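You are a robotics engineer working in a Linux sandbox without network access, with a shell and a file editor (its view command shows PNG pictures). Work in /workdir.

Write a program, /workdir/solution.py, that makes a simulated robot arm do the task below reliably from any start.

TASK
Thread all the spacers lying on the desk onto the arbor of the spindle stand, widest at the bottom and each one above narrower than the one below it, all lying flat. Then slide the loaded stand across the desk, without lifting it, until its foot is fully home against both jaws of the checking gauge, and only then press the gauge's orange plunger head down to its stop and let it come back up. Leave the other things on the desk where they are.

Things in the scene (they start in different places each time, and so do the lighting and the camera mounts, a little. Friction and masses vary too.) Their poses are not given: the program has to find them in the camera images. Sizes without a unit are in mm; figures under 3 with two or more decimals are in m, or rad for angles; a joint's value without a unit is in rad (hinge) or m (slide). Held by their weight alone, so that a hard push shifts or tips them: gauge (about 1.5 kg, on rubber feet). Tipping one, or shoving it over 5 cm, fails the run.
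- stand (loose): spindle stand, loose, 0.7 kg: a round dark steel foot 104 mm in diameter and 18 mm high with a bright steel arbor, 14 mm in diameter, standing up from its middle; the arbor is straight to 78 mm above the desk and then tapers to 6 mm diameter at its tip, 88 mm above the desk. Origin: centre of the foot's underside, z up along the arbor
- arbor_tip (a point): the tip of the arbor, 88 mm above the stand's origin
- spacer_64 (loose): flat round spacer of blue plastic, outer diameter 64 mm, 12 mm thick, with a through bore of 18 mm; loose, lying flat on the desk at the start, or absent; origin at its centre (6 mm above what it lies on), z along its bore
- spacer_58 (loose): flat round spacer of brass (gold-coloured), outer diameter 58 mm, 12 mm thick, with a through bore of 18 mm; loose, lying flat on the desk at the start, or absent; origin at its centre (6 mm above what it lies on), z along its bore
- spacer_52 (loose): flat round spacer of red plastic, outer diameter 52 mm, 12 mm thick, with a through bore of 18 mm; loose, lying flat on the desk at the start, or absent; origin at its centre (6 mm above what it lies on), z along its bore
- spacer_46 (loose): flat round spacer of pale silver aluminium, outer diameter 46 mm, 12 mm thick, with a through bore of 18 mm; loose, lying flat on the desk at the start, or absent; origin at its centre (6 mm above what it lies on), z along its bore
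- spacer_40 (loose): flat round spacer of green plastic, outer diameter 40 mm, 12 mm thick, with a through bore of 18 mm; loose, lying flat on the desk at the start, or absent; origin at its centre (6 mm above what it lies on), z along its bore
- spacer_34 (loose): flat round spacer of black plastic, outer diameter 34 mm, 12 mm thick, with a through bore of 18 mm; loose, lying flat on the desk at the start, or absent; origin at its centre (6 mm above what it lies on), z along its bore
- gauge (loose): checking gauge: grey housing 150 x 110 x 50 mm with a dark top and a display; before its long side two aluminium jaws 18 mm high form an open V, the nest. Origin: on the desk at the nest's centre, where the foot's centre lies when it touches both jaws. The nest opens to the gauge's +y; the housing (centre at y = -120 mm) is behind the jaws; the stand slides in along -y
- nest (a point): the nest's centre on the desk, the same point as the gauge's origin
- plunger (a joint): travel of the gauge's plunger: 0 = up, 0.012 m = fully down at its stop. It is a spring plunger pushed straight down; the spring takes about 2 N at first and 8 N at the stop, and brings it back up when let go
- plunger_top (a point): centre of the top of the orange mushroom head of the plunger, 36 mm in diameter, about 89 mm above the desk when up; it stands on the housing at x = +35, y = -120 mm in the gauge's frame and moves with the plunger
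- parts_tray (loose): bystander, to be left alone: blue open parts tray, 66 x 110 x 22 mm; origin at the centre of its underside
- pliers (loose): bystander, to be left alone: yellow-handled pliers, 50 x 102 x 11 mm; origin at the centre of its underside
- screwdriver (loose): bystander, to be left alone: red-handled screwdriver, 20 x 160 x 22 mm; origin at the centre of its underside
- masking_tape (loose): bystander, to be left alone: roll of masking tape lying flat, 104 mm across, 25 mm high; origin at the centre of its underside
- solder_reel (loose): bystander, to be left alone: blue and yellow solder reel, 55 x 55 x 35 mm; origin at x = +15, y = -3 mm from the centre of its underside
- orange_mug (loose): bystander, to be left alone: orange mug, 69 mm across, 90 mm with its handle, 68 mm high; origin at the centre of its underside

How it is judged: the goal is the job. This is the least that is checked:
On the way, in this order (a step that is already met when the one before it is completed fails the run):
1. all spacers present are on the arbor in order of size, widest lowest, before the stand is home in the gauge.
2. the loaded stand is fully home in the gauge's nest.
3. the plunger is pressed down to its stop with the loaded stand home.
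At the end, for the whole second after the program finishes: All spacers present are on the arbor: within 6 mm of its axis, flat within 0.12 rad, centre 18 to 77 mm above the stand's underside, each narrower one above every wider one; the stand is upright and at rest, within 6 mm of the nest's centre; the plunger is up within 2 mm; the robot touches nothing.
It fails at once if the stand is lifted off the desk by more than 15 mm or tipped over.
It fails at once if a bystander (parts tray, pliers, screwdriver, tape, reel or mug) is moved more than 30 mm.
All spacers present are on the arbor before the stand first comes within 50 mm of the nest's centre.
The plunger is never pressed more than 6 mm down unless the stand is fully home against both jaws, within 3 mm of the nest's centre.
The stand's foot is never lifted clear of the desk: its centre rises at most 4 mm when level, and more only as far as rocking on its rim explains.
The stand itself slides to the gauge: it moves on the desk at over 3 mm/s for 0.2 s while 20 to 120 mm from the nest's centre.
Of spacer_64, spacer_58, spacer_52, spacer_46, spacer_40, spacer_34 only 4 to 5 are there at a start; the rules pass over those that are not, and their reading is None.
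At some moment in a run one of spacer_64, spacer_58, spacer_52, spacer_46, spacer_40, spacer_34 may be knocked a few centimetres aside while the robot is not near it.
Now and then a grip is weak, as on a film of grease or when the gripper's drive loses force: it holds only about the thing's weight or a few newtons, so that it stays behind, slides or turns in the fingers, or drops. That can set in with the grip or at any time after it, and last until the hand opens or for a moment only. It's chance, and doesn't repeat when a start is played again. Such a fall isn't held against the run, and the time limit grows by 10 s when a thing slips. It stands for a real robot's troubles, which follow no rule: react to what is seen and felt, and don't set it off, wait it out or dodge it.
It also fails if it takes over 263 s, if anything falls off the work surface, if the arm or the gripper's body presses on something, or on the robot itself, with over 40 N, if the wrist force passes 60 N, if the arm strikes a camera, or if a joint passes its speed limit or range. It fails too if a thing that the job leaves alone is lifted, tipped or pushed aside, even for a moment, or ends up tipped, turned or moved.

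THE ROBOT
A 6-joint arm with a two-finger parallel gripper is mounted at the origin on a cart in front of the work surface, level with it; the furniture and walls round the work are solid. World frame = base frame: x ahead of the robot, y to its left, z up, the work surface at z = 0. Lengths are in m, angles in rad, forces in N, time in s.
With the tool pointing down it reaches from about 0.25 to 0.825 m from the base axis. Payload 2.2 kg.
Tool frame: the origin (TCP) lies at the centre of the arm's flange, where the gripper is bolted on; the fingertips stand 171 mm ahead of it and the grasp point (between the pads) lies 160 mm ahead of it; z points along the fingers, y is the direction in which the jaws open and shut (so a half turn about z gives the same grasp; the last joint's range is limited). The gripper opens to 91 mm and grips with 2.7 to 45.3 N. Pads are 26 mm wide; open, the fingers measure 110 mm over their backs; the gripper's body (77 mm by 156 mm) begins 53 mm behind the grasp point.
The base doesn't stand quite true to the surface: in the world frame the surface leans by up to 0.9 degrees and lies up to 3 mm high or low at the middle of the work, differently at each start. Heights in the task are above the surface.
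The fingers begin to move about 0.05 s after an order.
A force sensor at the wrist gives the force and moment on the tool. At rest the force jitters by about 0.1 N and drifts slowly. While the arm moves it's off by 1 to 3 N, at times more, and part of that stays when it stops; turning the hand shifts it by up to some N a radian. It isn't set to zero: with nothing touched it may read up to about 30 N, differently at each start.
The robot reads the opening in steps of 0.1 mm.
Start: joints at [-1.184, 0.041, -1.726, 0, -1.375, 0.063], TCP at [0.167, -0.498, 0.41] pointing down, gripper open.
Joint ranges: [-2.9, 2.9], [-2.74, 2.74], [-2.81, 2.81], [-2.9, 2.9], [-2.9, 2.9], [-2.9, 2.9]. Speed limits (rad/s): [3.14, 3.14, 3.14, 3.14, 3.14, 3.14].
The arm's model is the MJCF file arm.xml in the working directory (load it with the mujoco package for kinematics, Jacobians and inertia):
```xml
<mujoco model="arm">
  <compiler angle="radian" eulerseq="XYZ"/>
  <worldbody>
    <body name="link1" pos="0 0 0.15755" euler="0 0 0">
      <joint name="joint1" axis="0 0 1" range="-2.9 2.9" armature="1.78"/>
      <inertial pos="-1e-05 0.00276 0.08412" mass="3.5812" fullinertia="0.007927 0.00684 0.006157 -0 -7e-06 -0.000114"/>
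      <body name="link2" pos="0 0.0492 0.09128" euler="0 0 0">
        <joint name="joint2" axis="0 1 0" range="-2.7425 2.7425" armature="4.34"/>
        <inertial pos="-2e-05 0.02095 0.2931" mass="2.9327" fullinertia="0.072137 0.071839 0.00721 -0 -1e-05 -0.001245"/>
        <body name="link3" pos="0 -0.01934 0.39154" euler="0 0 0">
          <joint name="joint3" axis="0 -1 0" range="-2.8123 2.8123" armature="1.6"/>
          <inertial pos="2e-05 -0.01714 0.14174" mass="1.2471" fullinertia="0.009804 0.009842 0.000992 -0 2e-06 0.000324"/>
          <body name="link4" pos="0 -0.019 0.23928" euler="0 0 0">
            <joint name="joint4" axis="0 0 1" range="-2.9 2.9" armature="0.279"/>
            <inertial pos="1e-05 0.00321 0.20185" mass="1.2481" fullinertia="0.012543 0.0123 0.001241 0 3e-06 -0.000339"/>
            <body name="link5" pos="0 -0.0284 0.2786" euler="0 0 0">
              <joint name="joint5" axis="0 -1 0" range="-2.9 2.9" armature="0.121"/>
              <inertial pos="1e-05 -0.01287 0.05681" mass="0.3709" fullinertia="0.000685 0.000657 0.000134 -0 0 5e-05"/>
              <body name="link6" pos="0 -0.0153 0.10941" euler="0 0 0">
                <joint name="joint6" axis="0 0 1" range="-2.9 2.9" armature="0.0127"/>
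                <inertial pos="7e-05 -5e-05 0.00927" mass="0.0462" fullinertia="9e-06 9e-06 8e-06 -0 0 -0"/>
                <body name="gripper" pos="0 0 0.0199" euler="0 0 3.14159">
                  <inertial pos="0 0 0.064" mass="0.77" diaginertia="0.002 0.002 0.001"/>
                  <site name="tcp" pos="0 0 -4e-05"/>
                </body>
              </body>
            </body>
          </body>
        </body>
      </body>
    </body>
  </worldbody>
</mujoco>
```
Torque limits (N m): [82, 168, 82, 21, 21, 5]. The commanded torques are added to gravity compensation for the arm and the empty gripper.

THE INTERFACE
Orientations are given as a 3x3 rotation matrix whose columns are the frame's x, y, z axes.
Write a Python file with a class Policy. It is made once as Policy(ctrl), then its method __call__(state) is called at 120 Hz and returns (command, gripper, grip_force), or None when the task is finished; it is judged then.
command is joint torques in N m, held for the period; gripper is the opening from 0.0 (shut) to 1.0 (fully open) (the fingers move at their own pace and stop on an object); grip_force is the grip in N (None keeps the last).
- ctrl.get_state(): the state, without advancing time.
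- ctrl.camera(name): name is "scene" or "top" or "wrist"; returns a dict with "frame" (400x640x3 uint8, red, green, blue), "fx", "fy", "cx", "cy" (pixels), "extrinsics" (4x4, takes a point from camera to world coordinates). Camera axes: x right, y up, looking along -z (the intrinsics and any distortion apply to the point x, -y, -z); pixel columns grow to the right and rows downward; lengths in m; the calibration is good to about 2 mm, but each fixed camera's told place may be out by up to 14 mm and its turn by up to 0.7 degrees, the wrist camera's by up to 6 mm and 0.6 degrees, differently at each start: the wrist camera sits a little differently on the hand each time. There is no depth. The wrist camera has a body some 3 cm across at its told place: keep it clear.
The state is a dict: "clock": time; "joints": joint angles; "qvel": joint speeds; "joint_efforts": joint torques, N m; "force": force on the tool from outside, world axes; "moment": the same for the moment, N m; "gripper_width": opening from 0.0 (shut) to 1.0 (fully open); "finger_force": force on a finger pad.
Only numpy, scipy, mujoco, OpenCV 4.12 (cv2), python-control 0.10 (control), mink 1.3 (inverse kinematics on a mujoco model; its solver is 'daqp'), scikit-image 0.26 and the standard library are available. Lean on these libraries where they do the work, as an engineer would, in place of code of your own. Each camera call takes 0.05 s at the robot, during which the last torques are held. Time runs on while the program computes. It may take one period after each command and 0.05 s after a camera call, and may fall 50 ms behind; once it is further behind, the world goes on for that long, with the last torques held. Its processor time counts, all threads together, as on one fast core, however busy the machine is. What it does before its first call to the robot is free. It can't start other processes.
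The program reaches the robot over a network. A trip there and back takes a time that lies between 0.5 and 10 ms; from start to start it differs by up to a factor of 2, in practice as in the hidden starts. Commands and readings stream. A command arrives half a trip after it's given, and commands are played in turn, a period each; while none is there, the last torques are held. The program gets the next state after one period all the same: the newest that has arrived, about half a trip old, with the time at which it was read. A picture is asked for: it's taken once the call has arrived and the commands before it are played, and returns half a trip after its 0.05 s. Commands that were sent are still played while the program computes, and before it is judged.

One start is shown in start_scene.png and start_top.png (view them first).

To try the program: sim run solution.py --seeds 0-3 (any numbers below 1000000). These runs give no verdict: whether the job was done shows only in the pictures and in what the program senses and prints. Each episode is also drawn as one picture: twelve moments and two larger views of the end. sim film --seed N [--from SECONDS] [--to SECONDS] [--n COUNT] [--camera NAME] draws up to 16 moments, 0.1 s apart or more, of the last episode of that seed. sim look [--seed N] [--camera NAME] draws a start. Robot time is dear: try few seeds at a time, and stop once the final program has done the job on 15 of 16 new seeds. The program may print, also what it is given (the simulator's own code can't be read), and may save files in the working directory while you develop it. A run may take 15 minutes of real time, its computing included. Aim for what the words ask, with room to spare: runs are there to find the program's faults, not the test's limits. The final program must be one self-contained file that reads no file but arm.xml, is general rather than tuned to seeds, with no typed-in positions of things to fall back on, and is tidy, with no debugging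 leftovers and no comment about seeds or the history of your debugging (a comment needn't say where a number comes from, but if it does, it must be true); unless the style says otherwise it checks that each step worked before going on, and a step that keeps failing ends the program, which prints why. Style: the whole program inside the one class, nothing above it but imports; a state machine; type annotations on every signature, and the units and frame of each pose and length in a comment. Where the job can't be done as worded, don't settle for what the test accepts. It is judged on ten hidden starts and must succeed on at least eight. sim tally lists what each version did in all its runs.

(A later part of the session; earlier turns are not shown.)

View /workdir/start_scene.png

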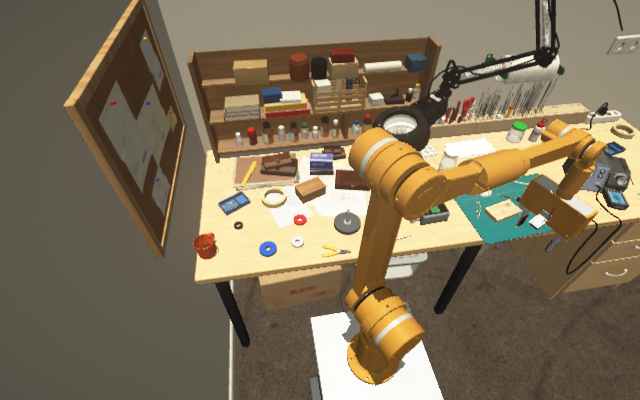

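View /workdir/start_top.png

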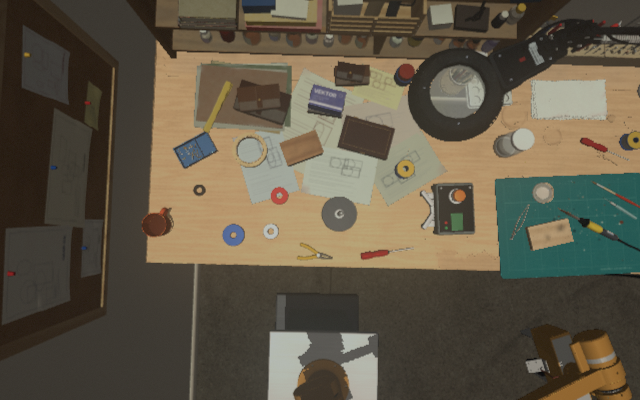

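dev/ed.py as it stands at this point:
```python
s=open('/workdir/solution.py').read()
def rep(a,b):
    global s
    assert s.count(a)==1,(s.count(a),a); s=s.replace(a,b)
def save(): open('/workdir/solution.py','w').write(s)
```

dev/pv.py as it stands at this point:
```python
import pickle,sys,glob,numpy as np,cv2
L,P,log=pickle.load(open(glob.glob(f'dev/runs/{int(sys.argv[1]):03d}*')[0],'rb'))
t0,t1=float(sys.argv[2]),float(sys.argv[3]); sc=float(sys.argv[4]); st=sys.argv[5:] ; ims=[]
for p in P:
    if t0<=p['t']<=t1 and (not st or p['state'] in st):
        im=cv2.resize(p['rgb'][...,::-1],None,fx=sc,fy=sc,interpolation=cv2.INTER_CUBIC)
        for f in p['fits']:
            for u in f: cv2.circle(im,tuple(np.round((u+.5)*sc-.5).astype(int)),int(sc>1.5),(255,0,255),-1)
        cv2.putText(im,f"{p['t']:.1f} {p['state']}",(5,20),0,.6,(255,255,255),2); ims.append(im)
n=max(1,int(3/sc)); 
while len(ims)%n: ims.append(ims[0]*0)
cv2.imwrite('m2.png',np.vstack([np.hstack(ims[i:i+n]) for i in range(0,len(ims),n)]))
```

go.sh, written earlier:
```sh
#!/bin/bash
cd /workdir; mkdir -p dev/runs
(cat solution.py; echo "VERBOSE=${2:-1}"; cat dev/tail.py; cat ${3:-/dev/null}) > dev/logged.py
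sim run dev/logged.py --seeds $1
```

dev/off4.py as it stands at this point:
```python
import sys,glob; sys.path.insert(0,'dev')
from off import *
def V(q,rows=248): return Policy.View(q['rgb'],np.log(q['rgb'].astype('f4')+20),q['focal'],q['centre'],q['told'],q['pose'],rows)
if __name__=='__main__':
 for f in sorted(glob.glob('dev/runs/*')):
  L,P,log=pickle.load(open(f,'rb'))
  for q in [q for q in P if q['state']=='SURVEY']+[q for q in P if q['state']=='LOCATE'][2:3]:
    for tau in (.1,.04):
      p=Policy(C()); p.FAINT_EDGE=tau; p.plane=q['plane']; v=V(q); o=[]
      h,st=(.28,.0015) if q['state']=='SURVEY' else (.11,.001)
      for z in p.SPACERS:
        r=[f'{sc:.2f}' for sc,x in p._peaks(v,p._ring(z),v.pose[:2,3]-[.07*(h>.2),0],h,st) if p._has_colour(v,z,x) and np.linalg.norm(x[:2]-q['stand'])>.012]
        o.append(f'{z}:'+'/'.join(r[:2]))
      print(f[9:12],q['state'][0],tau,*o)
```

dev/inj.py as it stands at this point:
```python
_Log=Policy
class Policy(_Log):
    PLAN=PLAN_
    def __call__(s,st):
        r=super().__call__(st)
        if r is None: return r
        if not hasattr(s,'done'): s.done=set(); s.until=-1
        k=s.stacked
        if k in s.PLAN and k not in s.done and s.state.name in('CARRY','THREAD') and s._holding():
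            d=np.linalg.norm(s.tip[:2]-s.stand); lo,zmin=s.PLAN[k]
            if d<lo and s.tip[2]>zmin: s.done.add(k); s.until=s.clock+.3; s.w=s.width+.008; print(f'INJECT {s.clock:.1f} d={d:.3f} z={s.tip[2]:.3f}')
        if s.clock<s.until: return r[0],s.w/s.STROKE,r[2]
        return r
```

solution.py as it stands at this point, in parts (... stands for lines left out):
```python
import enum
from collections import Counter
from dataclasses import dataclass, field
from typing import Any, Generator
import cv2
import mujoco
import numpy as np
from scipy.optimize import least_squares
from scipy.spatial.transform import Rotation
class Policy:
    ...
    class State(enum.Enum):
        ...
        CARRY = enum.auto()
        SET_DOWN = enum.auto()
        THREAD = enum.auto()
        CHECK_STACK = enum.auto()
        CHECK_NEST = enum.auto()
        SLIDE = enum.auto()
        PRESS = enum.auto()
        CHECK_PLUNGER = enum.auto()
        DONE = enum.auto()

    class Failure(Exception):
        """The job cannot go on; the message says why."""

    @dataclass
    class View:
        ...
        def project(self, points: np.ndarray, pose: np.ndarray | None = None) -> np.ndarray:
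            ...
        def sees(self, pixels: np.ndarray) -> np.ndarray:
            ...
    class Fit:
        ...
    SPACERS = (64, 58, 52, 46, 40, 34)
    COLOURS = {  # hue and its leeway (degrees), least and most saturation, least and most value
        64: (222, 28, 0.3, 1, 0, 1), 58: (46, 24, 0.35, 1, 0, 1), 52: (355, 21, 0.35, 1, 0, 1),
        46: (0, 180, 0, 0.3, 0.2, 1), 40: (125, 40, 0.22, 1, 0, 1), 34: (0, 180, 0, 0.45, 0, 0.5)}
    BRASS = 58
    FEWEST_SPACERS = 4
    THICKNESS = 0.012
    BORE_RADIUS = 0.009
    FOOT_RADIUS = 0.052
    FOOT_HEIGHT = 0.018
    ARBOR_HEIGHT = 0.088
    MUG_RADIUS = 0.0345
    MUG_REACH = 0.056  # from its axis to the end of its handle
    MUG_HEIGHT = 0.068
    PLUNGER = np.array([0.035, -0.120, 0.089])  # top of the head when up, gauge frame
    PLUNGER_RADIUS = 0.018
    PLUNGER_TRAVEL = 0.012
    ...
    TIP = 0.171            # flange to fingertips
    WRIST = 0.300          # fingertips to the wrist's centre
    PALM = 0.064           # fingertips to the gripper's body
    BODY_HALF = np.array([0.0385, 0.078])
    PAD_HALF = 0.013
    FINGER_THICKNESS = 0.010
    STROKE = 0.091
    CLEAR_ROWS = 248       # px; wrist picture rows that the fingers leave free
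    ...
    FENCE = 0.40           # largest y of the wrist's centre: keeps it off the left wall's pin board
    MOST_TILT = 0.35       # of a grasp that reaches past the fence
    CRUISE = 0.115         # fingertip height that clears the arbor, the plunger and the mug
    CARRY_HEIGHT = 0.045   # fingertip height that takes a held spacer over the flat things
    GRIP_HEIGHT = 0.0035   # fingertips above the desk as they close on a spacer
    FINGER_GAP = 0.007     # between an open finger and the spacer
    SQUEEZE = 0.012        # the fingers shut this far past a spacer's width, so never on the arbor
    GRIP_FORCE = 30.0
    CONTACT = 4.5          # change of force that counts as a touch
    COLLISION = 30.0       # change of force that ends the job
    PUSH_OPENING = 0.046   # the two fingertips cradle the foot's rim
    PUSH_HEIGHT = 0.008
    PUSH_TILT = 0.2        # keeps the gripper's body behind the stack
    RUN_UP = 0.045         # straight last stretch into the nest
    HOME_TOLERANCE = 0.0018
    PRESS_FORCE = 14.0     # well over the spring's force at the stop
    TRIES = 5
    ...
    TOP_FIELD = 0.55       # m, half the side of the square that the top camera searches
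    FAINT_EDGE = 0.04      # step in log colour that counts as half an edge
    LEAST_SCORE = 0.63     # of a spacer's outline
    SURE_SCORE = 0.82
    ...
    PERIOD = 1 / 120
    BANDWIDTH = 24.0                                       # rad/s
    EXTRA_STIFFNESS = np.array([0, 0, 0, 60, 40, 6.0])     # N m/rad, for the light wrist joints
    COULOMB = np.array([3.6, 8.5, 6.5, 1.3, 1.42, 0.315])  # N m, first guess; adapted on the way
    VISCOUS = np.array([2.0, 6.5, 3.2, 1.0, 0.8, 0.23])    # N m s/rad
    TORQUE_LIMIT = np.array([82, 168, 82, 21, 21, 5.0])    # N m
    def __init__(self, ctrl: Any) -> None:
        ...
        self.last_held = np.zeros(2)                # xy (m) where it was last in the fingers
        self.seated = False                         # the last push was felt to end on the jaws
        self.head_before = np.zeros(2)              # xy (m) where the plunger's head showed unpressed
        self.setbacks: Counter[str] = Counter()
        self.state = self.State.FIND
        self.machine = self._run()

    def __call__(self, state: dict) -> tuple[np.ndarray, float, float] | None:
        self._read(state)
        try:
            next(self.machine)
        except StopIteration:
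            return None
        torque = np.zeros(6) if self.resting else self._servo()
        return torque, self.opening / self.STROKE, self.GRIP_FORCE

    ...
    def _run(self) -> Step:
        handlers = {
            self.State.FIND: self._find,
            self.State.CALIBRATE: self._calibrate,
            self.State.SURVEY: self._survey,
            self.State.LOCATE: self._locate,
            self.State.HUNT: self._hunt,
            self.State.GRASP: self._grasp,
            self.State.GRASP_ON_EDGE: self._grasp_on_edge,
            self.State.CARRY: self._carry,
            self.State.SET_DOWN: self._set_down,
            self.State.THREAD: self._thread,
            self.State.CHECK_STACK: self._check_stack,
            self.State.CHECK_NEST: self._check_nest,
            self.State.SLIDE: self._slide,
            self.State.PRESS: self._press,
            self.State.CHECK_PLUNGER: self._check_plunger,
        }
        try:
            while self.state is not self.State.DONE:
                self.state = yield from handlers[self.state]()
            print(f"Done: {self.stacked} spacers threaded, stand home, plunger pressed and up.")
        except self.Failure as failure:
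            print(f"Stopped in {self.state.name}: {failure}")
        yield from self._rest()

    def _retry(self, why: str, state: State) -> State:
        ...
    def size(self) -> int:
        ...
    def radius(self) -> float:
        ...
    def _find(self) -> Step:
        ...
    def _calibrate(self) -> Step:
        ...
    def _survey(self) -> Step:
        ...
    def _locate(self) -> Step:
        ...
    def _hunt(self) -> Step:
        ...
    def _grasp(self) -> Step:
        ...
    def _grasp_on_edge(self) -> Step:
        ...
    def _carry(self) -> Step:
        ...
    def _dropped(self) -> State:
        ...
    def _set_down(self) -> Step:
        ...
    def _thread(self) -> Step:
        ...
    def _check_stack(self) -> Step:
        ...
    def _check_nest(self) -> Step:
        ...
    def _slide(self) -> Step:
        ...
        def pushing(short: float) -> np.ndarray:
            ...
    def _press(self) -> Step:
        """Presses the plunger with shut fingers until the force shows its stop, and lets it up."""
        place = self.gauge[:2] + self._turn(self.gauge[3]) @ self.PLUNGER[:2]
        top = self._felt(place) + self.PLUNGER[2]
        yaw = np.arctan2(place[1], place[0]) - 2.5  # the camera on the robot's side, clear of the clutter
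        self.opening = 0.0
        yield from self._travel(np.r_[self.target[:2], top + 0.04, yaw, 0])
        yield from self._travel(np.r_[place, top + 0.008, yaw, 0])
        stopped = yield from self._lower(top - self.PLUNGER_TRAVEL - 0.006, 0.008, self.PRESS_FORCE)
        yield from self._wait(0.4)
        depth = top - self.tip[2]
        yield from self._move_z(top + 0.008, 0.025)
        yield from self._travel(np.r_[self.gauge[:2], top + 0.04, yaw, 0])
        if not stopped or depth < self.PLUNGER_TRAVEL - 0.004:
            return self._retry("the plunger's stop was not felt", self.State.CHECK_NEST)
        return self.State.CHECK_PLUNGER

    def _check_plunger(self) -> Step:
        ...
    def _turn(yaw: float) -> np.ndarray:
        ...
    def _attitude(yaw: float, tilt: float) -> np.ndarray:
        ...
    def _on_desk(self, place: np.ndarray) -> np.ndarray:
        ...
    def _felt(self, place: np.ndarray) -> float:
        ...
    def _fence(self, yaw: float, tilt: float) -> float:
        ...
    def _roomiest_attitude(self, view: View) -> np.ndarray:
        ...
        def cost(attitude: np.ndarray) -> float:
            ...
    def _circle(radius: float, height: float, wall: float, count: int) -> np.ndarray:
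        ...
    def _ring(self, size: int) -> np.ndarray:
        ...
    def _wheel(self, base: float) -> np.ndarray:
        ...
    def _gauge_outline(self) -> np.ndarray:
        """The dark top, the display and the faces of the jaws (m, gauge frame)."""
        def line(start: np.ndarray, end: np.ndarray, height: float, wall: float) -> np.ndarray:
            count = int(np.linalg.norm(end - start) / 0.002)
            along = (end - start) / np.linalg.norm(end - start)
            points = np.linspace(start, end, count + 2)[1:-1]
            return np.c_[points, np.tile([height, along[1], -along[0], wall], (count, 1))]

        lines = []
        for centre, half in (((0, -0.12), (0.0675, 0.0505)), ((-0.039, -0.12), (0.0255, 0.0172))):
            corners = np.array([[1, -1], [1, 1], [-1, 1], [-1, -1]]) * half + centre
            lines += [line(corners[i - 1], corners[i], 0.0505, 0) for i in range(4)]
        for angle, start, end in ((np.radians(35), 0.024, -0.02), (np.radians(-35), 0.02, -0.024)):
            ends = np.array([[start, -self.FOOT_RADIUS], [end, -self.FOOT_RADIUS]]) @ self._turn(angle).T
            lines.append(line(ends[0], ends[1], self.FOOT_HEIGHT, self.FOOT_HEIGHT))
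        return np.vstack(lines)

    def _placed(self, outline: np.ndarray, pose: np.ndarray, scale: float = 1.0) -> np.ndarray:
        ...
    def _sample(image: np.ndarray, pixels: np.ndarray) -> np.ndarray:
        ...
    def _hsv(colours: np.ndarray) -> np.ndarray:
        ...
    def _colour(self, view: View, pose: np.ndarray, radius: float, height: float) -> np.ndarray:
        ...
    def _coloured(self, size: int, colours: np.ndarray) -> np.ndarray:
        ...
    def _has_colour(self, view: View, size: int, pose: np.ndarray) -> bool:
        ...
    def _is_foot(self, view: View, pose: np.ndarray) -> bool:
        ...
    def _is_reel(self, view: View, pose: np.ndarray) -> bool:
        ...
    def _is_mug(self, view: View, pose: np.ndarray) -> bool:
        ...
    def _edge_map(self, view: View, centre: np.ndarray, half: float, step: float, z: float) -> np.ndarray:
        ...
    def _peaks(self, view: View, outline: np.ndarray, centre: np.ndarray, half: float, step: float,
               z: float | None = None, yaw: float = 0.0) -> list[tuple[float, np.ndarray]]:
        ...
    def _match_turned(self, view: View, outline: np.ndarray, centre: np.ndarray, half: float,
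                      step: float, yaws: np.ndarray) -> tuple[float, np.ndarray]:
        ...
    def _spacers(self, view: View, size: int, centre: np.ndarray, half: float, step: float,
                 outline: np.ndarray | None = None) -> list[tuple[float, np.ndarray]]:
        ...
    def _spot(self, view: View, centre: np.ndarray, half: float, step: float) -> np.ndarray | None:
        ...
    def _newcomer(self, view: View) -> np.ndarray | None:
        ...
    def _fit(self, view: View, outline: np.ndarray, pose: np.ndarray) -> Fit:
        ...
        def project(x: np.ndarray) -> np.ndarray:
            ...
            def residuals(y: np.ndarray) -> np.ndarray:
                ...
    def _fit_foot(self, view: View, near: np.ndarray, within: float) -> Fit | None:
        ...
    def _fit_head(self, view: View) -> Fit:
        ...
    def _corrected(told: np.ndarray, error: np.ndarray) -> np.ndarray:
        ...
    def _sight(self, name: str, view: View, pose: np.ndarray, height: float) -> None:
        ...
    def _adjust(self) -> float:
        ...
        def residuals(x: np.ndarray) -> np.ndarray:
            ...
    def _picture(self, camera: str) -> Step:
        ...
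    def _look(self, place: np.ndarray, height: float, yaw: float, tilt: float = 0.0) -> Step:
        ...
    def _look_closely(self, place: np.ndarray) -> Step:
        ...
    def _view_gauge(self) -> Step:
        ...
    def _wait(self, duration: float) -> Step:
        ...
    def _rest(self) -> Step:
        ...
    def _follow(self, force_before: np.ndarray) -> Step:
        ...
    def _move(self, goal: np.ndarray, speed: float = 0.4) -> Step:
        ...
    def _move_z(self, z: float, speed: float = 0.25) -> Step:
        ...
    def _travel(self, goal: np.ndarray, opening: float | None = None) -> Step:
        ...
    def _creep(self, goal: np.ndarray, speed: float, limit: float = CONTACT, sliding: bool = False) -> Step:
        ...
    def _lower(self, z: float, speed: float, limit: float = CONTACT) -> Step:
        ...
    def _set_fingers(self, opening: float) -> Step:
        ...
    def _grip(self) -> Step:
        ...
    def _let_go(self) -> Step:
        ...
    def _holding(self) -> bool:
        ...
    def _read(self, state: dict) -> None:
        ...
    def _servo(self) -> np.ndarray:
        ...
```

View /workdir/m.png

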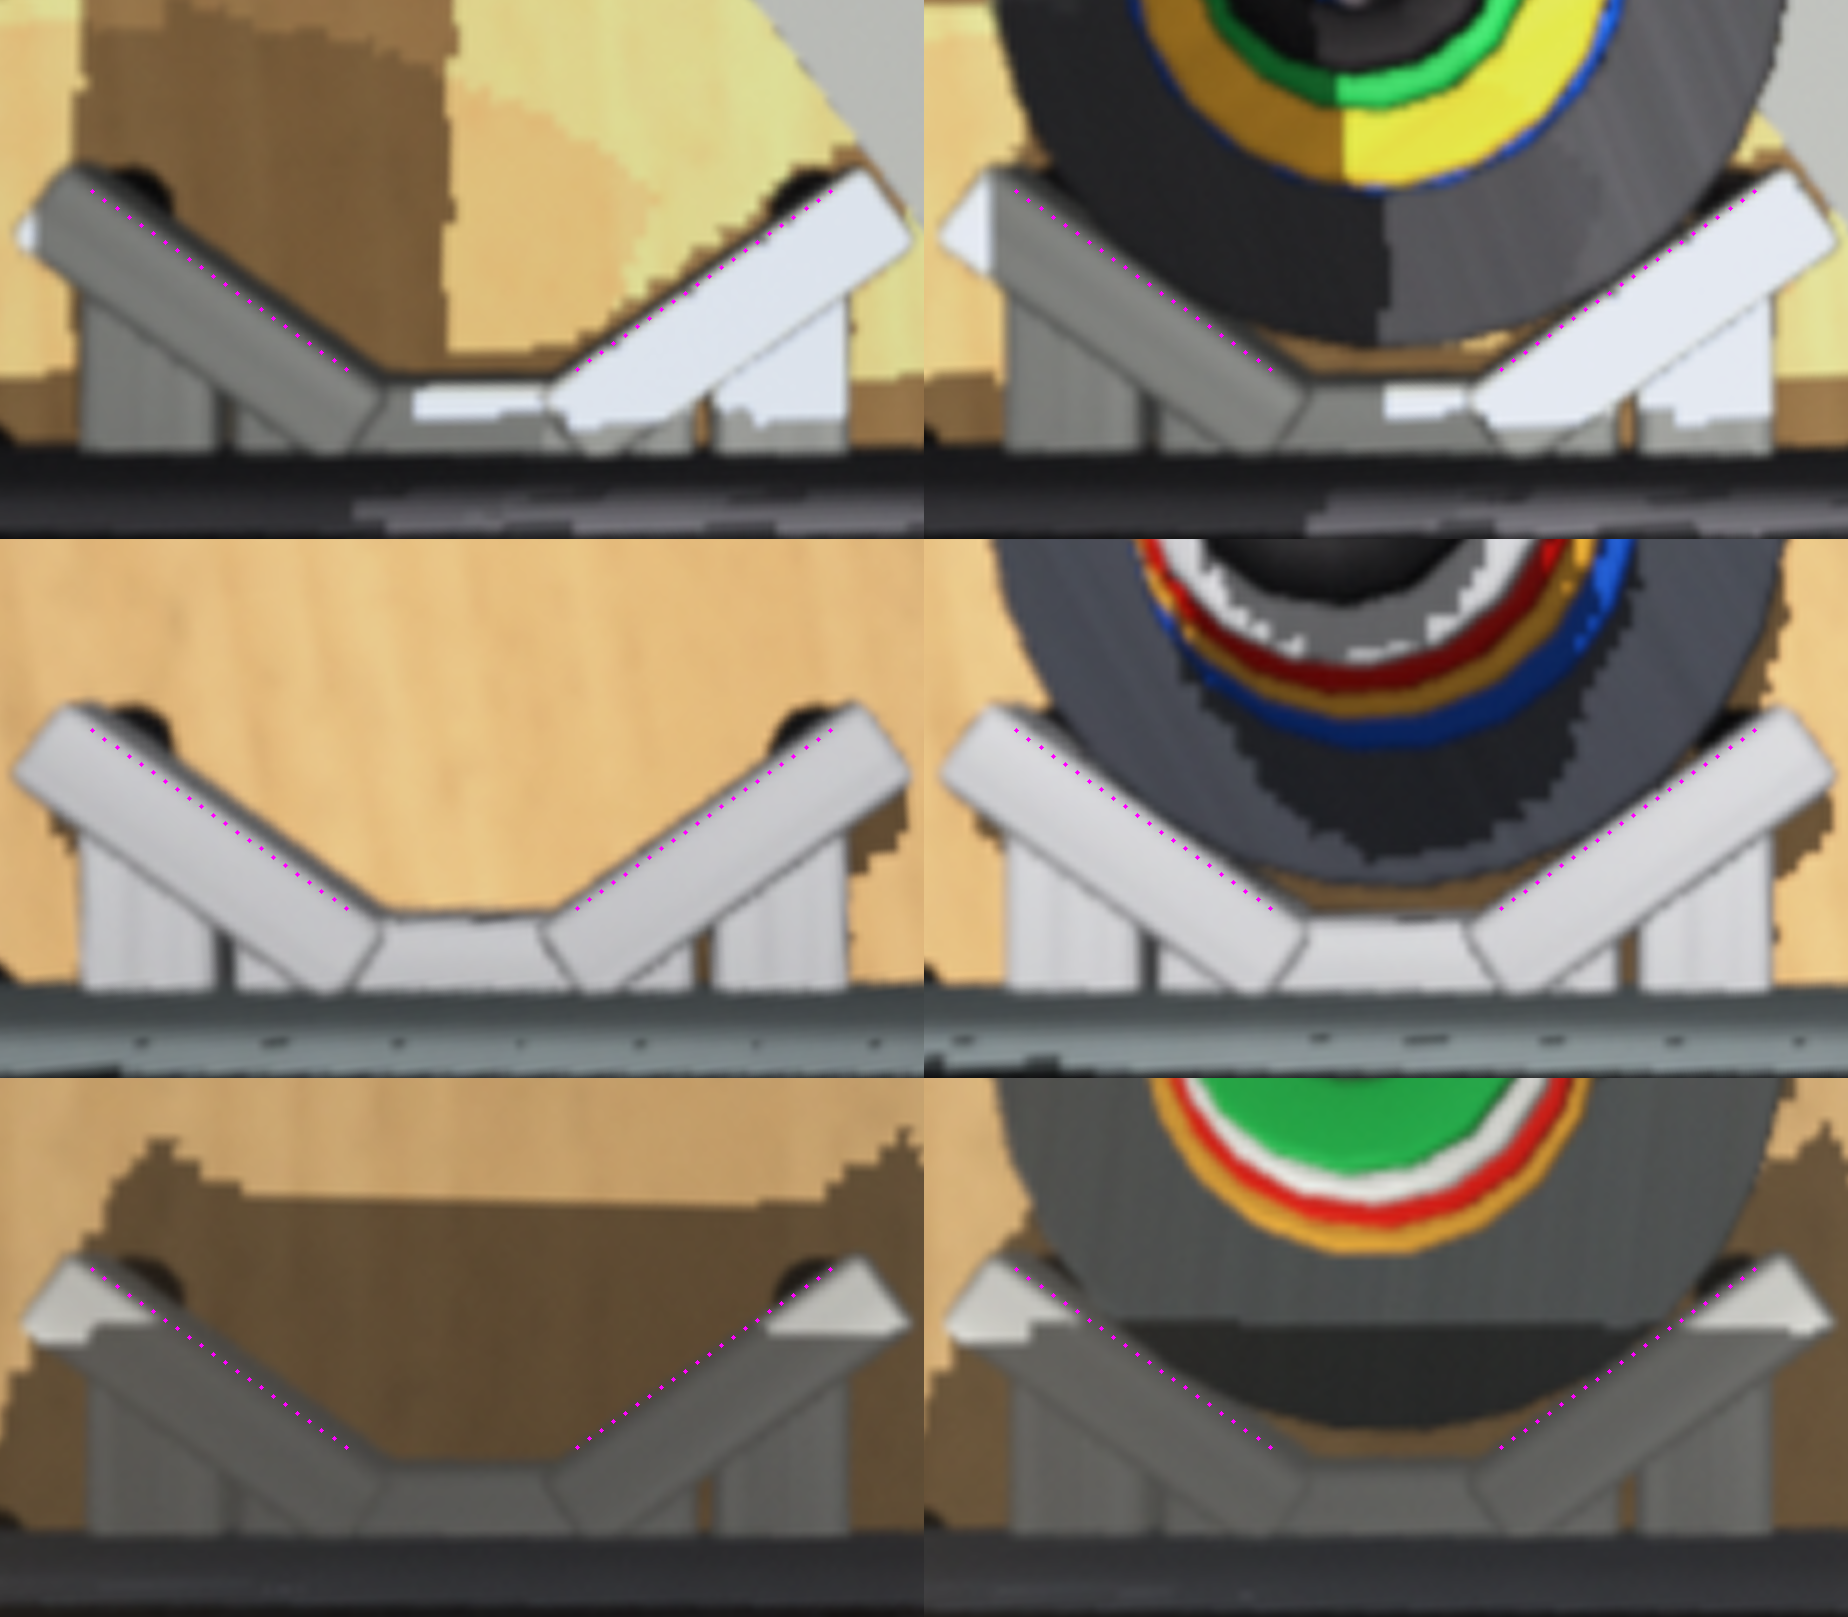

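```bash
cd /workdir; python - <<'E' && echo EDITED
import sys; sys.path.insert(0,'dev')
from ed import *
rep("(((0, -0.12), (0.0675, 0.0505)), ((-0.039, -0.12), (0.0255, 0.0172)))","(((0, -0.12), (0.067, 0.050)), ((-0.0385, -0.1203), (0.0252, 0.017)))")
rep("0.0505, 0) for","0.0535, 0) for")
rep('''            ends = np.array([[start, -self.FOOT_RADIUS], [end, -self.FOOT_RADIUS]]) @ self._turn(angle).T
''','''            edge = -self.FOOT_RADIUS - 0.0007  # the jaws are chamfered
            ends = np.array([[start, edge], [end, edge]]) @ self._turn(angle).T
''')
save()
E
cat > dev/off6.py <<'E'
import sys,glob; sys.path.insert(0,'dev')
from off4 import *
for f in sorted(glob.glob('dev/runs/*')):
  L,P,log=pickle.load(open(f,'rb')); Q=[q for q in P if q['state']=='CHECK_PLUNGER']
  for q in Q:
    p=Policy(C()); p.plane=q['plane']; v=V(q); g=p._fit(v,p.gauge_outline,q['gauge']); ft=p._fit_foot(v,q['stand'],.03)
    print(f,(ft.pose-g.pose)[:2]@p._turn(g.pose[3])*1e3,round(g.scale,4),round(ft.scale,4),round(g.support,2))
E
python dev/off6.py
```

```text
EDITED
dev/runs/000_475826.pkl [0.189 0.382] 1.0033 0.9984 1.0
dev/runs/001_456954.pkl [ 0.207 -0.015] 1.0025 0.9947 1.0
dev/runs/002_445433.pkl [0.047 0.113] 0.999 0.9938 1.0
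dev/runs/003_443533.pkl [0.024 0.58 ] 0.9952 0.9958 1.0
dev/runs/005_439762.pkl [0.18  1.024] 0.9949 0.998 0.99
dev/runs/006_448135.pkl [-0.041  0.645] 0.9907 0.9945 0.99
dev/runs/007_475826.pkl [-0.029  0.554] 1.0018 0.9971 1.0
```

```bash
cd /workdir; sed -i 's/self.PLUNGER_TRAVEL - 0.006, 0.008/self.PLUNGER_TRAVEL - 0.008, 0.008/; s/depth < self.PLUNGER_TRAVEL - 0.004/depth < self.PLUNGER_TRAVEL - 0.005/' solution.py
python - <<'E'
s=open('dev/inj.py').read()
s=s.replace("s.until=s.clock+.3","s.until=s.clock+.7").replace("    def __call__","    def _check_nest(s):\n        yield\n        return s.State.DONE\n    def __call__")
open('dev/inj.py','w').write(s)
E
(echo "PLAN_={1:(.045,.09),2:(.042,.09),3:(.04,.09),4:(.035,.09)}"; cat dev/inj.py) > dev/i1.py && time dev/go.sh 4,6,7 1 dev/i1.py | cut -c1-170 | grep -v -e CALIB -e ' FIND' -e SURVEY -e ' CARRY' -e ' THREAD'
```

```text
seed 4: ran (134.9 s, 1.34 s of it while the program computed)
  peaks (forces smoothed over 0.04 s; joint_speed as a share of its limit): {'wrist_N': 5.8, 'joint_speed': 0.63}
  printed:
    0.0  
    16.0 LOCATE att [0. 0.] lean False <64:0.97> [n96 r64 550.1,259.8 s0.985 q1.00] <40:0.96> <46:0.77>
    20.1 GRASP w 63.1 dz 2.6 ff 30.0
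    29.1 CHECK_STACK feel 2.7 [n96 r104 544.7,-31.2 s0.994 q1.00] [n64 r64 544.6,-32.1 s0.990 q1.00]
    31.4 LOCATE att [1.3963 0.    ] lean False <52:0.98> [n96 r52 454.2,382.8 s0.984 q1.00] <34:0.66>
    36.4 GRASP w 51.1 dz 0.3 ff 30.0
    INJECT 41.1 d=0.044 z=0.106
    42.6 s: spacer 52 is not on the arbor; trying again
    42.6 CHECK_STACK feel 2.8 [n96 r104 544.7,-31.1 s0.995 q1.00] [n64 r52 543.7,-32.0 s0.965 q0.36]
    44.3 s: spacer 52 is not where it was expected; trying again
    44.3 LOCATE att [1.3963 0.    ] lean False
    45.4 HUNT  <52:0.97>
    46.6 LOCATE att [-0.6981 -0.    ] lean False <52:0.97> [n96 r52 525.7,67.5 s0.983 q1.00] <40:0.95>
    51.2 GRASP w 50.5 dz -0.0 ff 30.0
    58.5 CHECK_STACK feel 2.9 [n96 r104 544.7,-31.2 s0.995 q1.00] [n64 r52 545.1,-31.2 s0.985 q1.00]
    60.4 LOCATE att [-0.3491 -0.    ] lean False <46:0.95> [n96 r46 545.7,361.8 s0.974 q0.90]
    64.7 GRASP w 45.2 dz -0.3 ff 30.0
    INJECT 69.2 d=0.041 z=0.107
    70.7 s: spacer 46 is not on the arbor; trying again
    70.7 CHECK_STACK feel 2.9 [n96 r104 544.7,-31.2 s0.995 q1.00] [n64 r46 545.7,-32.1 s1.059 q1.00]
    71.6 s: spacer 46 is not where it was expected; trying again
    71.6 LOCATE att [-0.3491 -0.    ] lean False
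    72.7 HUNT  <46:0.89>
    74.0 LOCATE att [-1.0472 -0.    ] lean False <46:0.84> [n96 r46 550.2,106.1 s0.969 q0.89] <40:0.95>
    78.8 GRASP w 45.1 dz -0.3 ff 30.0
    85.7 CHECK_STACK feel 3.0 [n96 r104 544.7,-31.3 s0.995 q1.00] [n64 r46 545.1,-30.9 s0.991 q1.00]
    87.1 LOCATE att [0. 0.] lean False <40:0.96> [n96 r40 556.3,163.3 s0.977 q1.00]
    91.4 GRASP w 38.4 dz -0.6 ff 30.0
    INJECT 94.0 d=0.039 z=0.107
    95.5 s: spacer 40 is not on the arbor; trying again
    95.5 CHECK_STACK feel 2.9 [n96 r104 544.7,-31.3 s0.994 q1.00] [n64 r40 546.1,-30.4 s1.080 q1.00]
    96.0 s: spacer 40 is not where it was expected; trying again
    96.0 LOCATE att [0. 0.] lean False
    97.2 HUNT  <40:0.94>
    98.5 LOCATE att [0. 0.] lean False <40:0.97> [n96 r40 537.5,117.2 s0.978 q0.99]
    102.7 GRASP w 38.5 dz -0.6 ff 30.0
    109.4 CHECK_STACK feel 2.9 [n96 r104 544.7,-31.3 s0.995 q1.00] [n64 r40 544.9,-31.3 s0.987 q0.84]
    111.2 LOCATE att [0. 0.] lean False <34:0.98> [n96 r34 438.1,268.6 s0.972 q0.99]
    115.4 GRASP w 32.3 dz -0.5 ff 30.0
    INJECT 119.2 d=0.035 z=0.107
    120.6 s: spacer 34 is not on the arbor; trying again
    120.6 CHECK_STACK feel 2.9 [n96 r104 544.7,-31.3 s0.995 q1.00] [n64 r34 546.0,-31.0 s1.088 q1.00]
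    121.2 s: spacer 34 has moved; trying again
    122.0 s: spacer 34 has moved; trying again
    122.6 LOCATE att [-1.0472 -0.    ] lean False <34:0.97> <34:0.97> [n96 r34 544.3,60.1 s0.970 q1.00]
    127.4 GRASP w 32.8 dz -0.3 ff 30.0
    133.3 CHECK_STACK feel 2.9 [n96 r104 544.7,-31.3 s0.995 q1.00] [n64 r34 544.5,-31.0 s1.012 q0.78]
    Done: 5 spacers threaded, stand home, plunger pressed and up.
    133.4 CHECK_NEST rel [-45.1618 222.2881] yaw -0.2094
    133.6 DONE 
    dev/runs/008_474600.pkl [1.0608 0.8452 1.012  0.7616 0.9526 1.1143]
seed 6: ran (173.96 s, 2.12 s of it while the program computed)
  peaks (forces smoothed over 0.04 s; joint_speed as a share of its limit): {'wrist_N': 6.64, 'joint_speed': 0.63}
  printed:
    0.0  
    16.0 LOCATE att [0. 0.] lean False <58:0.96> [n96 r58 557.8,261.3 s0.997 q0.89] <46:0.72>
    20.0 GRASP w 57.3 dz 3.5 ff 30.0
    29.0 CHECK_STACK feel 3.2 [n96 r104 579.0,-18.4 s0.994 q1.00] [n64 r58 577.8,-18.9 s0.989 q1.00]
    30.0 LOCATE att [0. 0.] lean False <52:0.98> [n96 r52 554.0,138.6 s0.983 q1.00]
    34.2 GRASP w 50.5 dz -0.3 ff 30.0
    INJECT 36.5 d=0.044 z=0.106
    38.0 s: spacer 52 is not on the arbor; trying again
    38.0 CHECK_STACK feel 3.3 [n96 r104 578.9,-18.5 s0.994 q1.00] [n64 r52 578.7,-18.8 s1.048 q1.00]
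    38.6 s: spacer 52 is not where it was expected; trying again
    38.6 LOCATE att [0. 0.] lean False
    39.7 HUNT  <52:0.97>
    41.1 LOCATE att [-0.3491 -0.    ] lean False <52:0.98> [n96 r52 482.3,92.3 s0.991 q1.00] <40:0.97>
    45.3 GRASP w 51.2 dz 1.6 ff 30.0
    52.7 CHECK_STACK feel 3.8 [n96 r104 578.9,-18.4 s0.994 q1.00] [n64 r52 579.1,-18.5 s0.984 q1.00]
    54.7 LOCATE att [0. 0.] lean False <46:0.93> [n96 r46 539.2,368.2 s0.978 q0.89]
    58.9 GRASP w 45.2 dz 0.5 ff 30.0
    INJECT 63.4 d=0.042 z=0.106
    64.8 s: spacer 46 is not on the arbor; trying again
    64.8 CHECK_STACK feel 3.8 [n96 r104 579.0,-18.5 s0.996 q1.00] [n64 r46 580.0,-18.4 s1.059 q1.00]
    65.4 s: spacer 46 is not where it was expected; trying again
    65.4 LOCATE att [0. 0.] lean False
    66.5 HUNT  <46:0.77>
    67.7 LOCATE att [-0.8727 -0.    ] lean False <46:0.74> [n96 r46 569.8,85.5 s0.969 q0.84]
    72.5 GRASP w 44.6 dz -0.8 ff 30.0
    79.3 CHECK_STACK feel 3.7 [n96 r104 578.9,-18.5 s0.997 q1.00] [n64 r46 579.2,-19.0 s0.997 q1.00]
    80.6 LOCATE att [0. 0.] lean False <40:0.97> [n96 r40 445.6,138.6 s0.984 q1.00]
    84.7 GRASP w 38.5 dz 0.3 ff 30.0
    INJECT 87.5 d=0.039 z=0.106
    88.9 s: spacer 40 is not on the arbor; trying again
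    88.9 CHECK_STACK feel 3.7 [n96 r104 579.0,-18.5 s0.997 q1.00] [n64 r40 579.9,-18.6 s1.083 q1.00]
    89.5 s: spacer 40 is not where it was expected; trying again
    89.5 LOCATE att [0. 0.] lean False
    99.0 HUNT  new [0.4397 0.0855]
    105.1 GRASP_ON_EDGE  (m0.92)
    108.1 s: spacer 40 had to be laid down; trying again
    108.1 SET_DOWN 
    109.9 s: spacer 40 has moved; trying again
    110.5 LOCATE att [0. 0.] lean False <40:0.97> <40:0.98> [n96 r40 463.7,136.2 s0.983 q1.00]
    114.7 GRASP w 39.0 dz 0.1 ff 30.0
    121.7 CHECK_STACK feel 3.7 [n96 r104 579.0,-18.5 s0.997 q1.00] [n64 r40 579.3,-18.7 s0.983 q1.00]
    123.9 LOCATE att [-1.2217 -0.    ] lean False <34:0.98> [n96 r34 426.7,361.1 s0.976 q1.00]
    128.8 GRASP w 32.3 dz 0.3 ff 30.0
    INJECT 133.4 d=0.035 z=0.105
    134.9 s: spacer 34 is not on the arbor; trying again
    134.9 CHECK_STACK feel 3.7 [n96 r104 578.9,-18.5 s0.998 q1.00] [n64 r34 579.4,-19.4 s1.098 q0.94]
    136.4 s: spacer 34 is not where it was expected; trying again
    136.4 LOCATE att [-1.2217 -0.    ] lean False
    145.5 HUNT  new [ 0.5814 -0.0152]
    153.8 GRASP_ON_EDGE  (m0.63)
    157.0 s: spacer 34 had to be laid down; trying again
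    157.0 SET_DOWN 
    158.9 LOCATE att [-1.2217 -0.    ] lean False <34:0.98> [n96 r34 435.7,362.3 s0.978 q1.00]
    163.8 GRASP w 33.0 dz -0.1 ff 30.0
    172.4 CHECK_STACK feel 3.7 [n96 r104 578.9,-18.6 s0.999 q1.00] [n64 r34 579.0,-18.3 s0.992 q0.95]
    Done: 5 spacers threaded, stand home, plunger pressed and up.
    172.5 CHECK_NEST rel [ 61.0046 256.7757] yaw 0.0000
    172.7 DONE 
    dev/runs/010_458795.pkl [1.0586 0.8659 1.0096 0.9375 0.9868 1.1478]
seed 7: ran (140.88 s, 1.77 s of it while the program computed)
  peaks (forces smoothed over 0.04 s; joint_speed as a share of its limit): {'wrist_N': 5.8, 'joint_speed': 0.63}
  printed:
    0.0  
    16.0 LOCATE att [0. 0.] lean False <64:0.96> [n96 r64 536.0,260.5 s0.985 q1.00]
    20.0 GRASP w 63.3 dz 3.5 ff 30.0
    28.8 CHECK_STACK feel 3.4 [n96 r104 516.9,-6.4 s0.992 q1.00] [n64 r64 516.5,-7.0 s0.987 q1.00]
    30.9 LOCATE att [-1.2217 -0.    ] lean False <58:0.92> [n96 r58 454.7,378.8 s0.995 q0.99]
    35.8 GRASP w 56.1 dz -0.7 ff 30.0
    INJECT 40.2 d=0.043 z=0.105
    41.8 s: spacer 58 is not on the arbor; trying again
    41.8 CHECK_STACK feel 3.4 [n96 r104 516.9,-6.4 s0.992 q1.00] [n64 r58 516.9,-7.8 s1.036 q1.00]
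    43.3 s: spacer 58 is not where it was expected; trying again
    43.3 LOCATE att [-1.2217 -0.    ] lean False
    44.4 HUNT  <58:0.89>
    45.7 LOCATE att [0.8727 0.    ] lean False <58:0.90> [n96 r58 527.3,98.3 s0.992 q0.90] <34:0.96>
    50.4 GRASP w 57.5 dz -0.8 ff 30.0
    57.8 CHECK_STACK feel 3.0 [n96 r104 516.9,-6.4 s0.994 q1.00] [n64 r58 516.7,-6.8 s0.990 q1.00]
    60.0 s: spacer 46 has moved; trying again
    60.7 LOCATE att [0. 0.] lean False <46:0.93> <46:0.92> [n96 r46 506.4,346.2 s0.972 q0.95] <40:0.93>
    65.0 GRASP w 44.2 dz -0.4 ff 30.0
    INJECT 69.0 d=0.042 z=0.104
    70.5 s: spacer 46 is not on the arbor; trying again
    70.5 CHECK_STACK feel 3.0 [n96 r104 517.0,-6.5 s0.994 q1.00] [n64 r46 517.8,-7.0 s1.002 q0.22]
    71.1 s: spacer 46 is not where it was expected; trying again
    71.1 LOCATE att [0. 0.] lean False
    72.2 HUNT  <46:0.94>
    73.4 LOCATE att [0.8727 0.    ] lean False <46:0.92> [n96 r46 533.8,88.5 s0.973 q0.89] <34:0.97>
    78.1 GRASP w 44.5 dz -0.5 ff 30.0
    84.9 CHECK_STACK feel 3.0 [n96 r104 517.0,-6.4 s0.994 q1.00] [n64 r46 516.6,-6.9 s0.988 q1.00]
    86.8 LOCATE att [0. 0.] lean False <40:0.97> [n96 r40 432.8,258.2 s0.973 q0.99]
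    91.0 GRASP w 39.0 dz -0.2 ff 30.0
    INJECT 94.4 d=0.039 z=0.104
    95.8 s: spacer 40 is not on the arbor; trying again
    95.8 CHECK_STACK feel 2.9 [n96 r104 517.0,-6.5 s0.994 q1.00] [n64 r40 517.5,-5.9 s1.073 q1.00]
    96.4 s: spacer 40 is not where it was expected; trying again
    96.4 LOCATE att [0. 0.] lean False
    105.5 HUNT  new [0.4078 0.0475]
    113.0 GRASP_ON_EDGE  (m0.88)
    116.0 s: spacer 40 had to be laid down; trying again
    116.0 SET_DOWN 
    117.8 s: spacer 40 has moved; trying again
    118.4 LOCATE att [0. 0.] lean False <40:0.97> <40:0.96> [n96 r40 447.7,257.9 s0.975 q1.00]
    122.6 GRASP w 39.1 dz -0.2 ff 30.0
    130.4 CHECK_STACK feel 2.9 [n96 r104 517.0,-6.5 s0.994 q1.00] [n64 r40 516.6,-6.9 s0.979 q1.00]
    131.4 LOCATE att [0. 0.] lean False <34:0.96> [n96 r34 542.0,142.5 s0.969 q1.00]
    135.6 GRASP w 32.0 dz -0.3 ff 30.0
    INJECT 137.9 d=0.033 z=0.104
    139.3 CHECK_STACK feel 3.0 [n96 r104 517.0,-6.5 s0.994 q1.00] [n64 r34 517.4,-7.4 s1.064 q0.77]
    Done: 5 spacers threaded, stand home, plunger pressed and up.
    139.4 CHECK_NEST rel [-28.0645 230.1954] yaw -0.1047
    139.6 DONE 
    dev/runs/009_448174.pkl [0.8566 0.979  1.0414 0.9828 1.0261 1.1681]
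seed 4 drawn, picture: /workdir/pics/film_14_4.png
seed 6 drawn, picture: /workdir/pics/film_14_6.png
seed 7 drawn, picture: /workdir/pics/film_14_7.png
3 run

real	5m18.015s
user	0m0.040s
sys	0m0.010s
```

```bash
cd /workdir; python dev/pv.py 9 139 140 1.5; cp m2.png m.png; python dev/pv.py 10 134 160 1; python -c "
import cv2,numpy as np
a=cv2.imread('m.png');b=cv2.imread('m2.png');cv2.imwrite('m.png',np.vstack([a,b]))"
```

View /workdir/m.png

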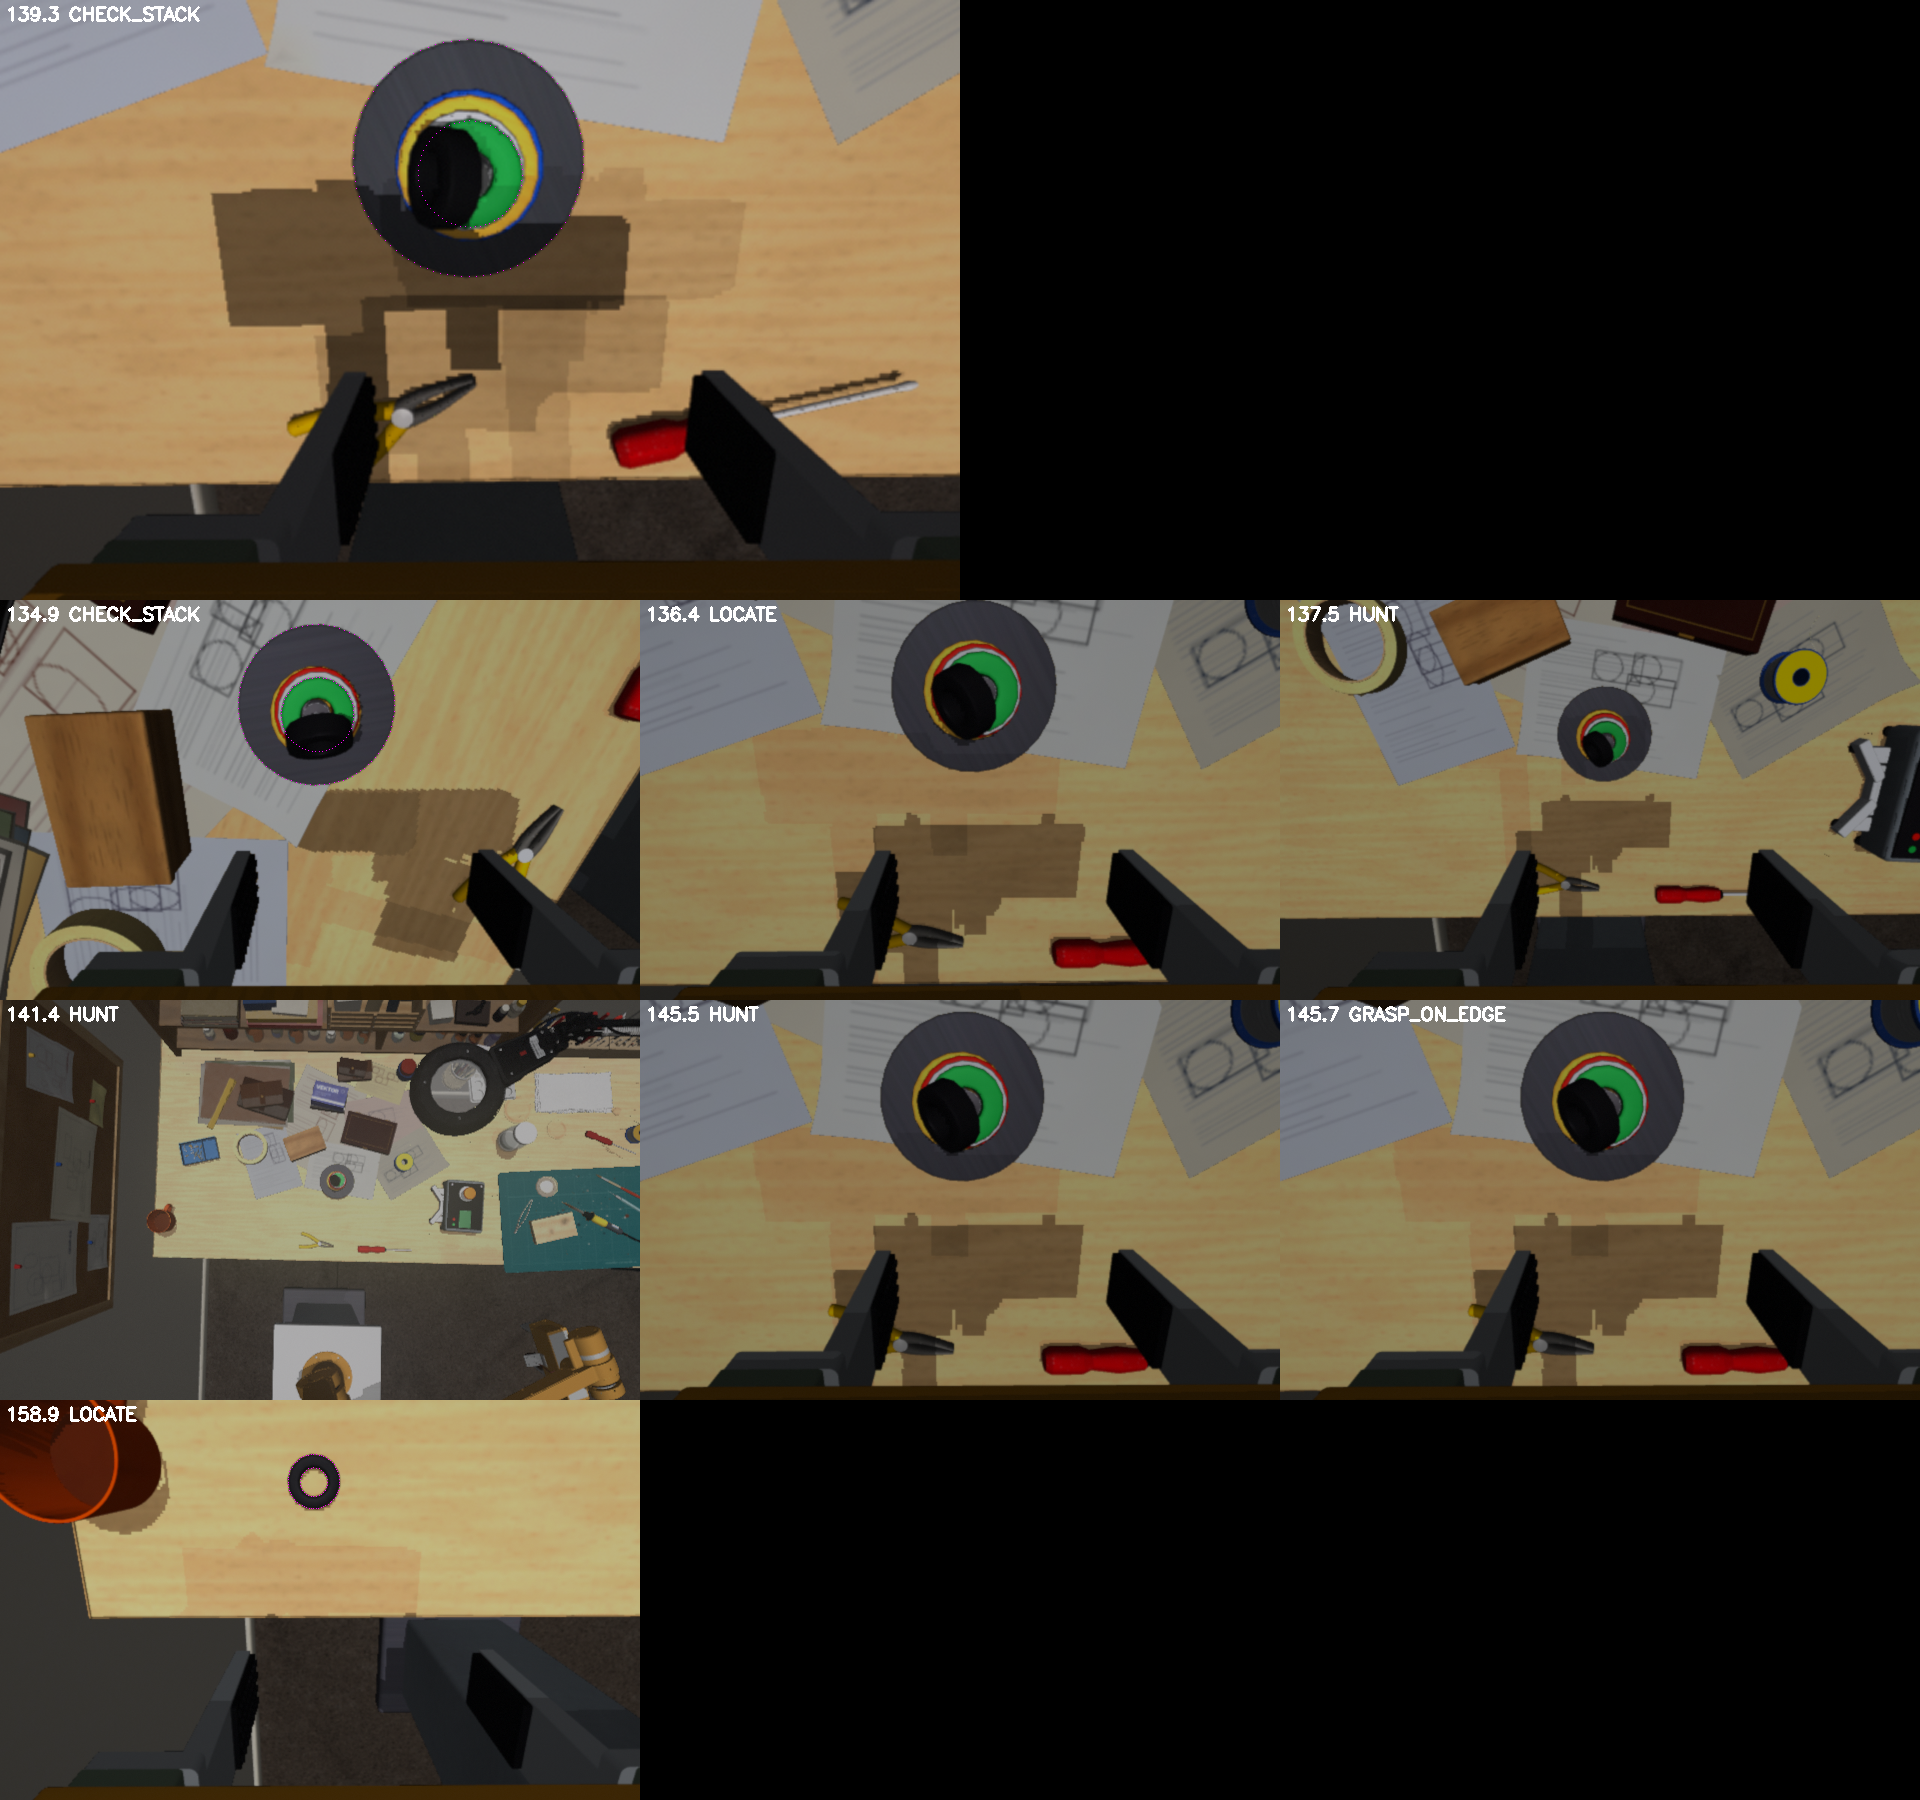

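```bash
cd /workdir; cat > dev/off7.py <<'E'
import sys,glob,re; sys.path.insert(0,'dev')
from off4 import *
for f in sorted(glob.glob('dev/runs/*')):
  L,P,log=pickle.load(open(f,'rb')); Q=[q for q in P if q['state']=='CHECK_STACK']; G=[l for l in log if ' CHECK_STACK' in l]; o=[]; seen=[]
  for q,l in zip(Q,G):
    z=int(re.search(r'n64 r(\d+)',l)[1])
    if z not in seen: seen.append(z)
    p=Policy(C()); p.plane=q['plane']; v=V(q); ft=p._fit_foot(v,q['stand'],.04)
    fit=p._fit(v,p._circle(z/2000,.012,.012,64),ft.pose+[0,0,.018+.012*(len(seen)-1),0])
    pts=p._placed(p._circle((z/2000+.009)/2,.012,0,32),fit.pose)
    o.append(f'{z}:{p._coloured(z,p._sample(v.rgb,v.project(pts))).mean():.2f}/{fit.scale:.2f}')
  print(f[9:12],*o)
E
python dev/off7.py
```

```text
000 64:1.00/0.99 58:1.00/0.99 52:1.00/0.99 40:1.00/0.99 34:1.00/1.01
001 58:1.00/0.99 52:1.00/0.98 46:1.00/0.99 40:1.00/1.02
002 58:1.00/0.99 52:1.00/0.98 46:1.00/0.99 40:1.00/1.00
003 58:1.00/0.98 52:1.00/0.98 46:1.00/0.99 34:1.00/0.98
004 64:0.00/1.01 64:1.00/0.99 58:1.00/1.00 40:0.00/0.99 40:0.00/1.01 40:0.00/0.99 40:0.00/1.02 40:0.00/1.01
005 64:1.00/0.99 58:1.00/0.99 40:0.00/1.00 40:1.00/0.98 34:0.00/1.09 34:1.00/1.02
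006 64:1.00/0.99 58:1.00/0.99 52:0.00/1.05 52:1.00/0.98 46:0.00/1.05 46:1.00/0.99 34:1.00/0.97
007 64:1.00/1.00 58:1.00/0.99 52:0.00/1.05 52:1.00/0.99 40:0.00/1.04 40:1.00/0.99 34:1.00/1.01
008 64:1.00/0.99 52:0.00/0.97 52:1.00/0.98 46:0.00/1.06 46:1.00/0.99 40:0.00/1.08 40:1.00/0.99 34:0.00/1.09 34:1.00/1.01
009 64:1.00/0.99 58:0.00/1.04 58:1.00/0.99 46:0.00/1.00 46:1.00/0.99 40:0.00/1.07 40:1.00/0.98 34:0.50/1.06
010 58:1.00/0.99 52:0.00/1.05 52:1.00/0.98 46:0.00/1.06 46:1.00/1.00 40:0.00/1.08 40:1.00/0.98 34:0.44/1.10 34:1.00/0.99
```

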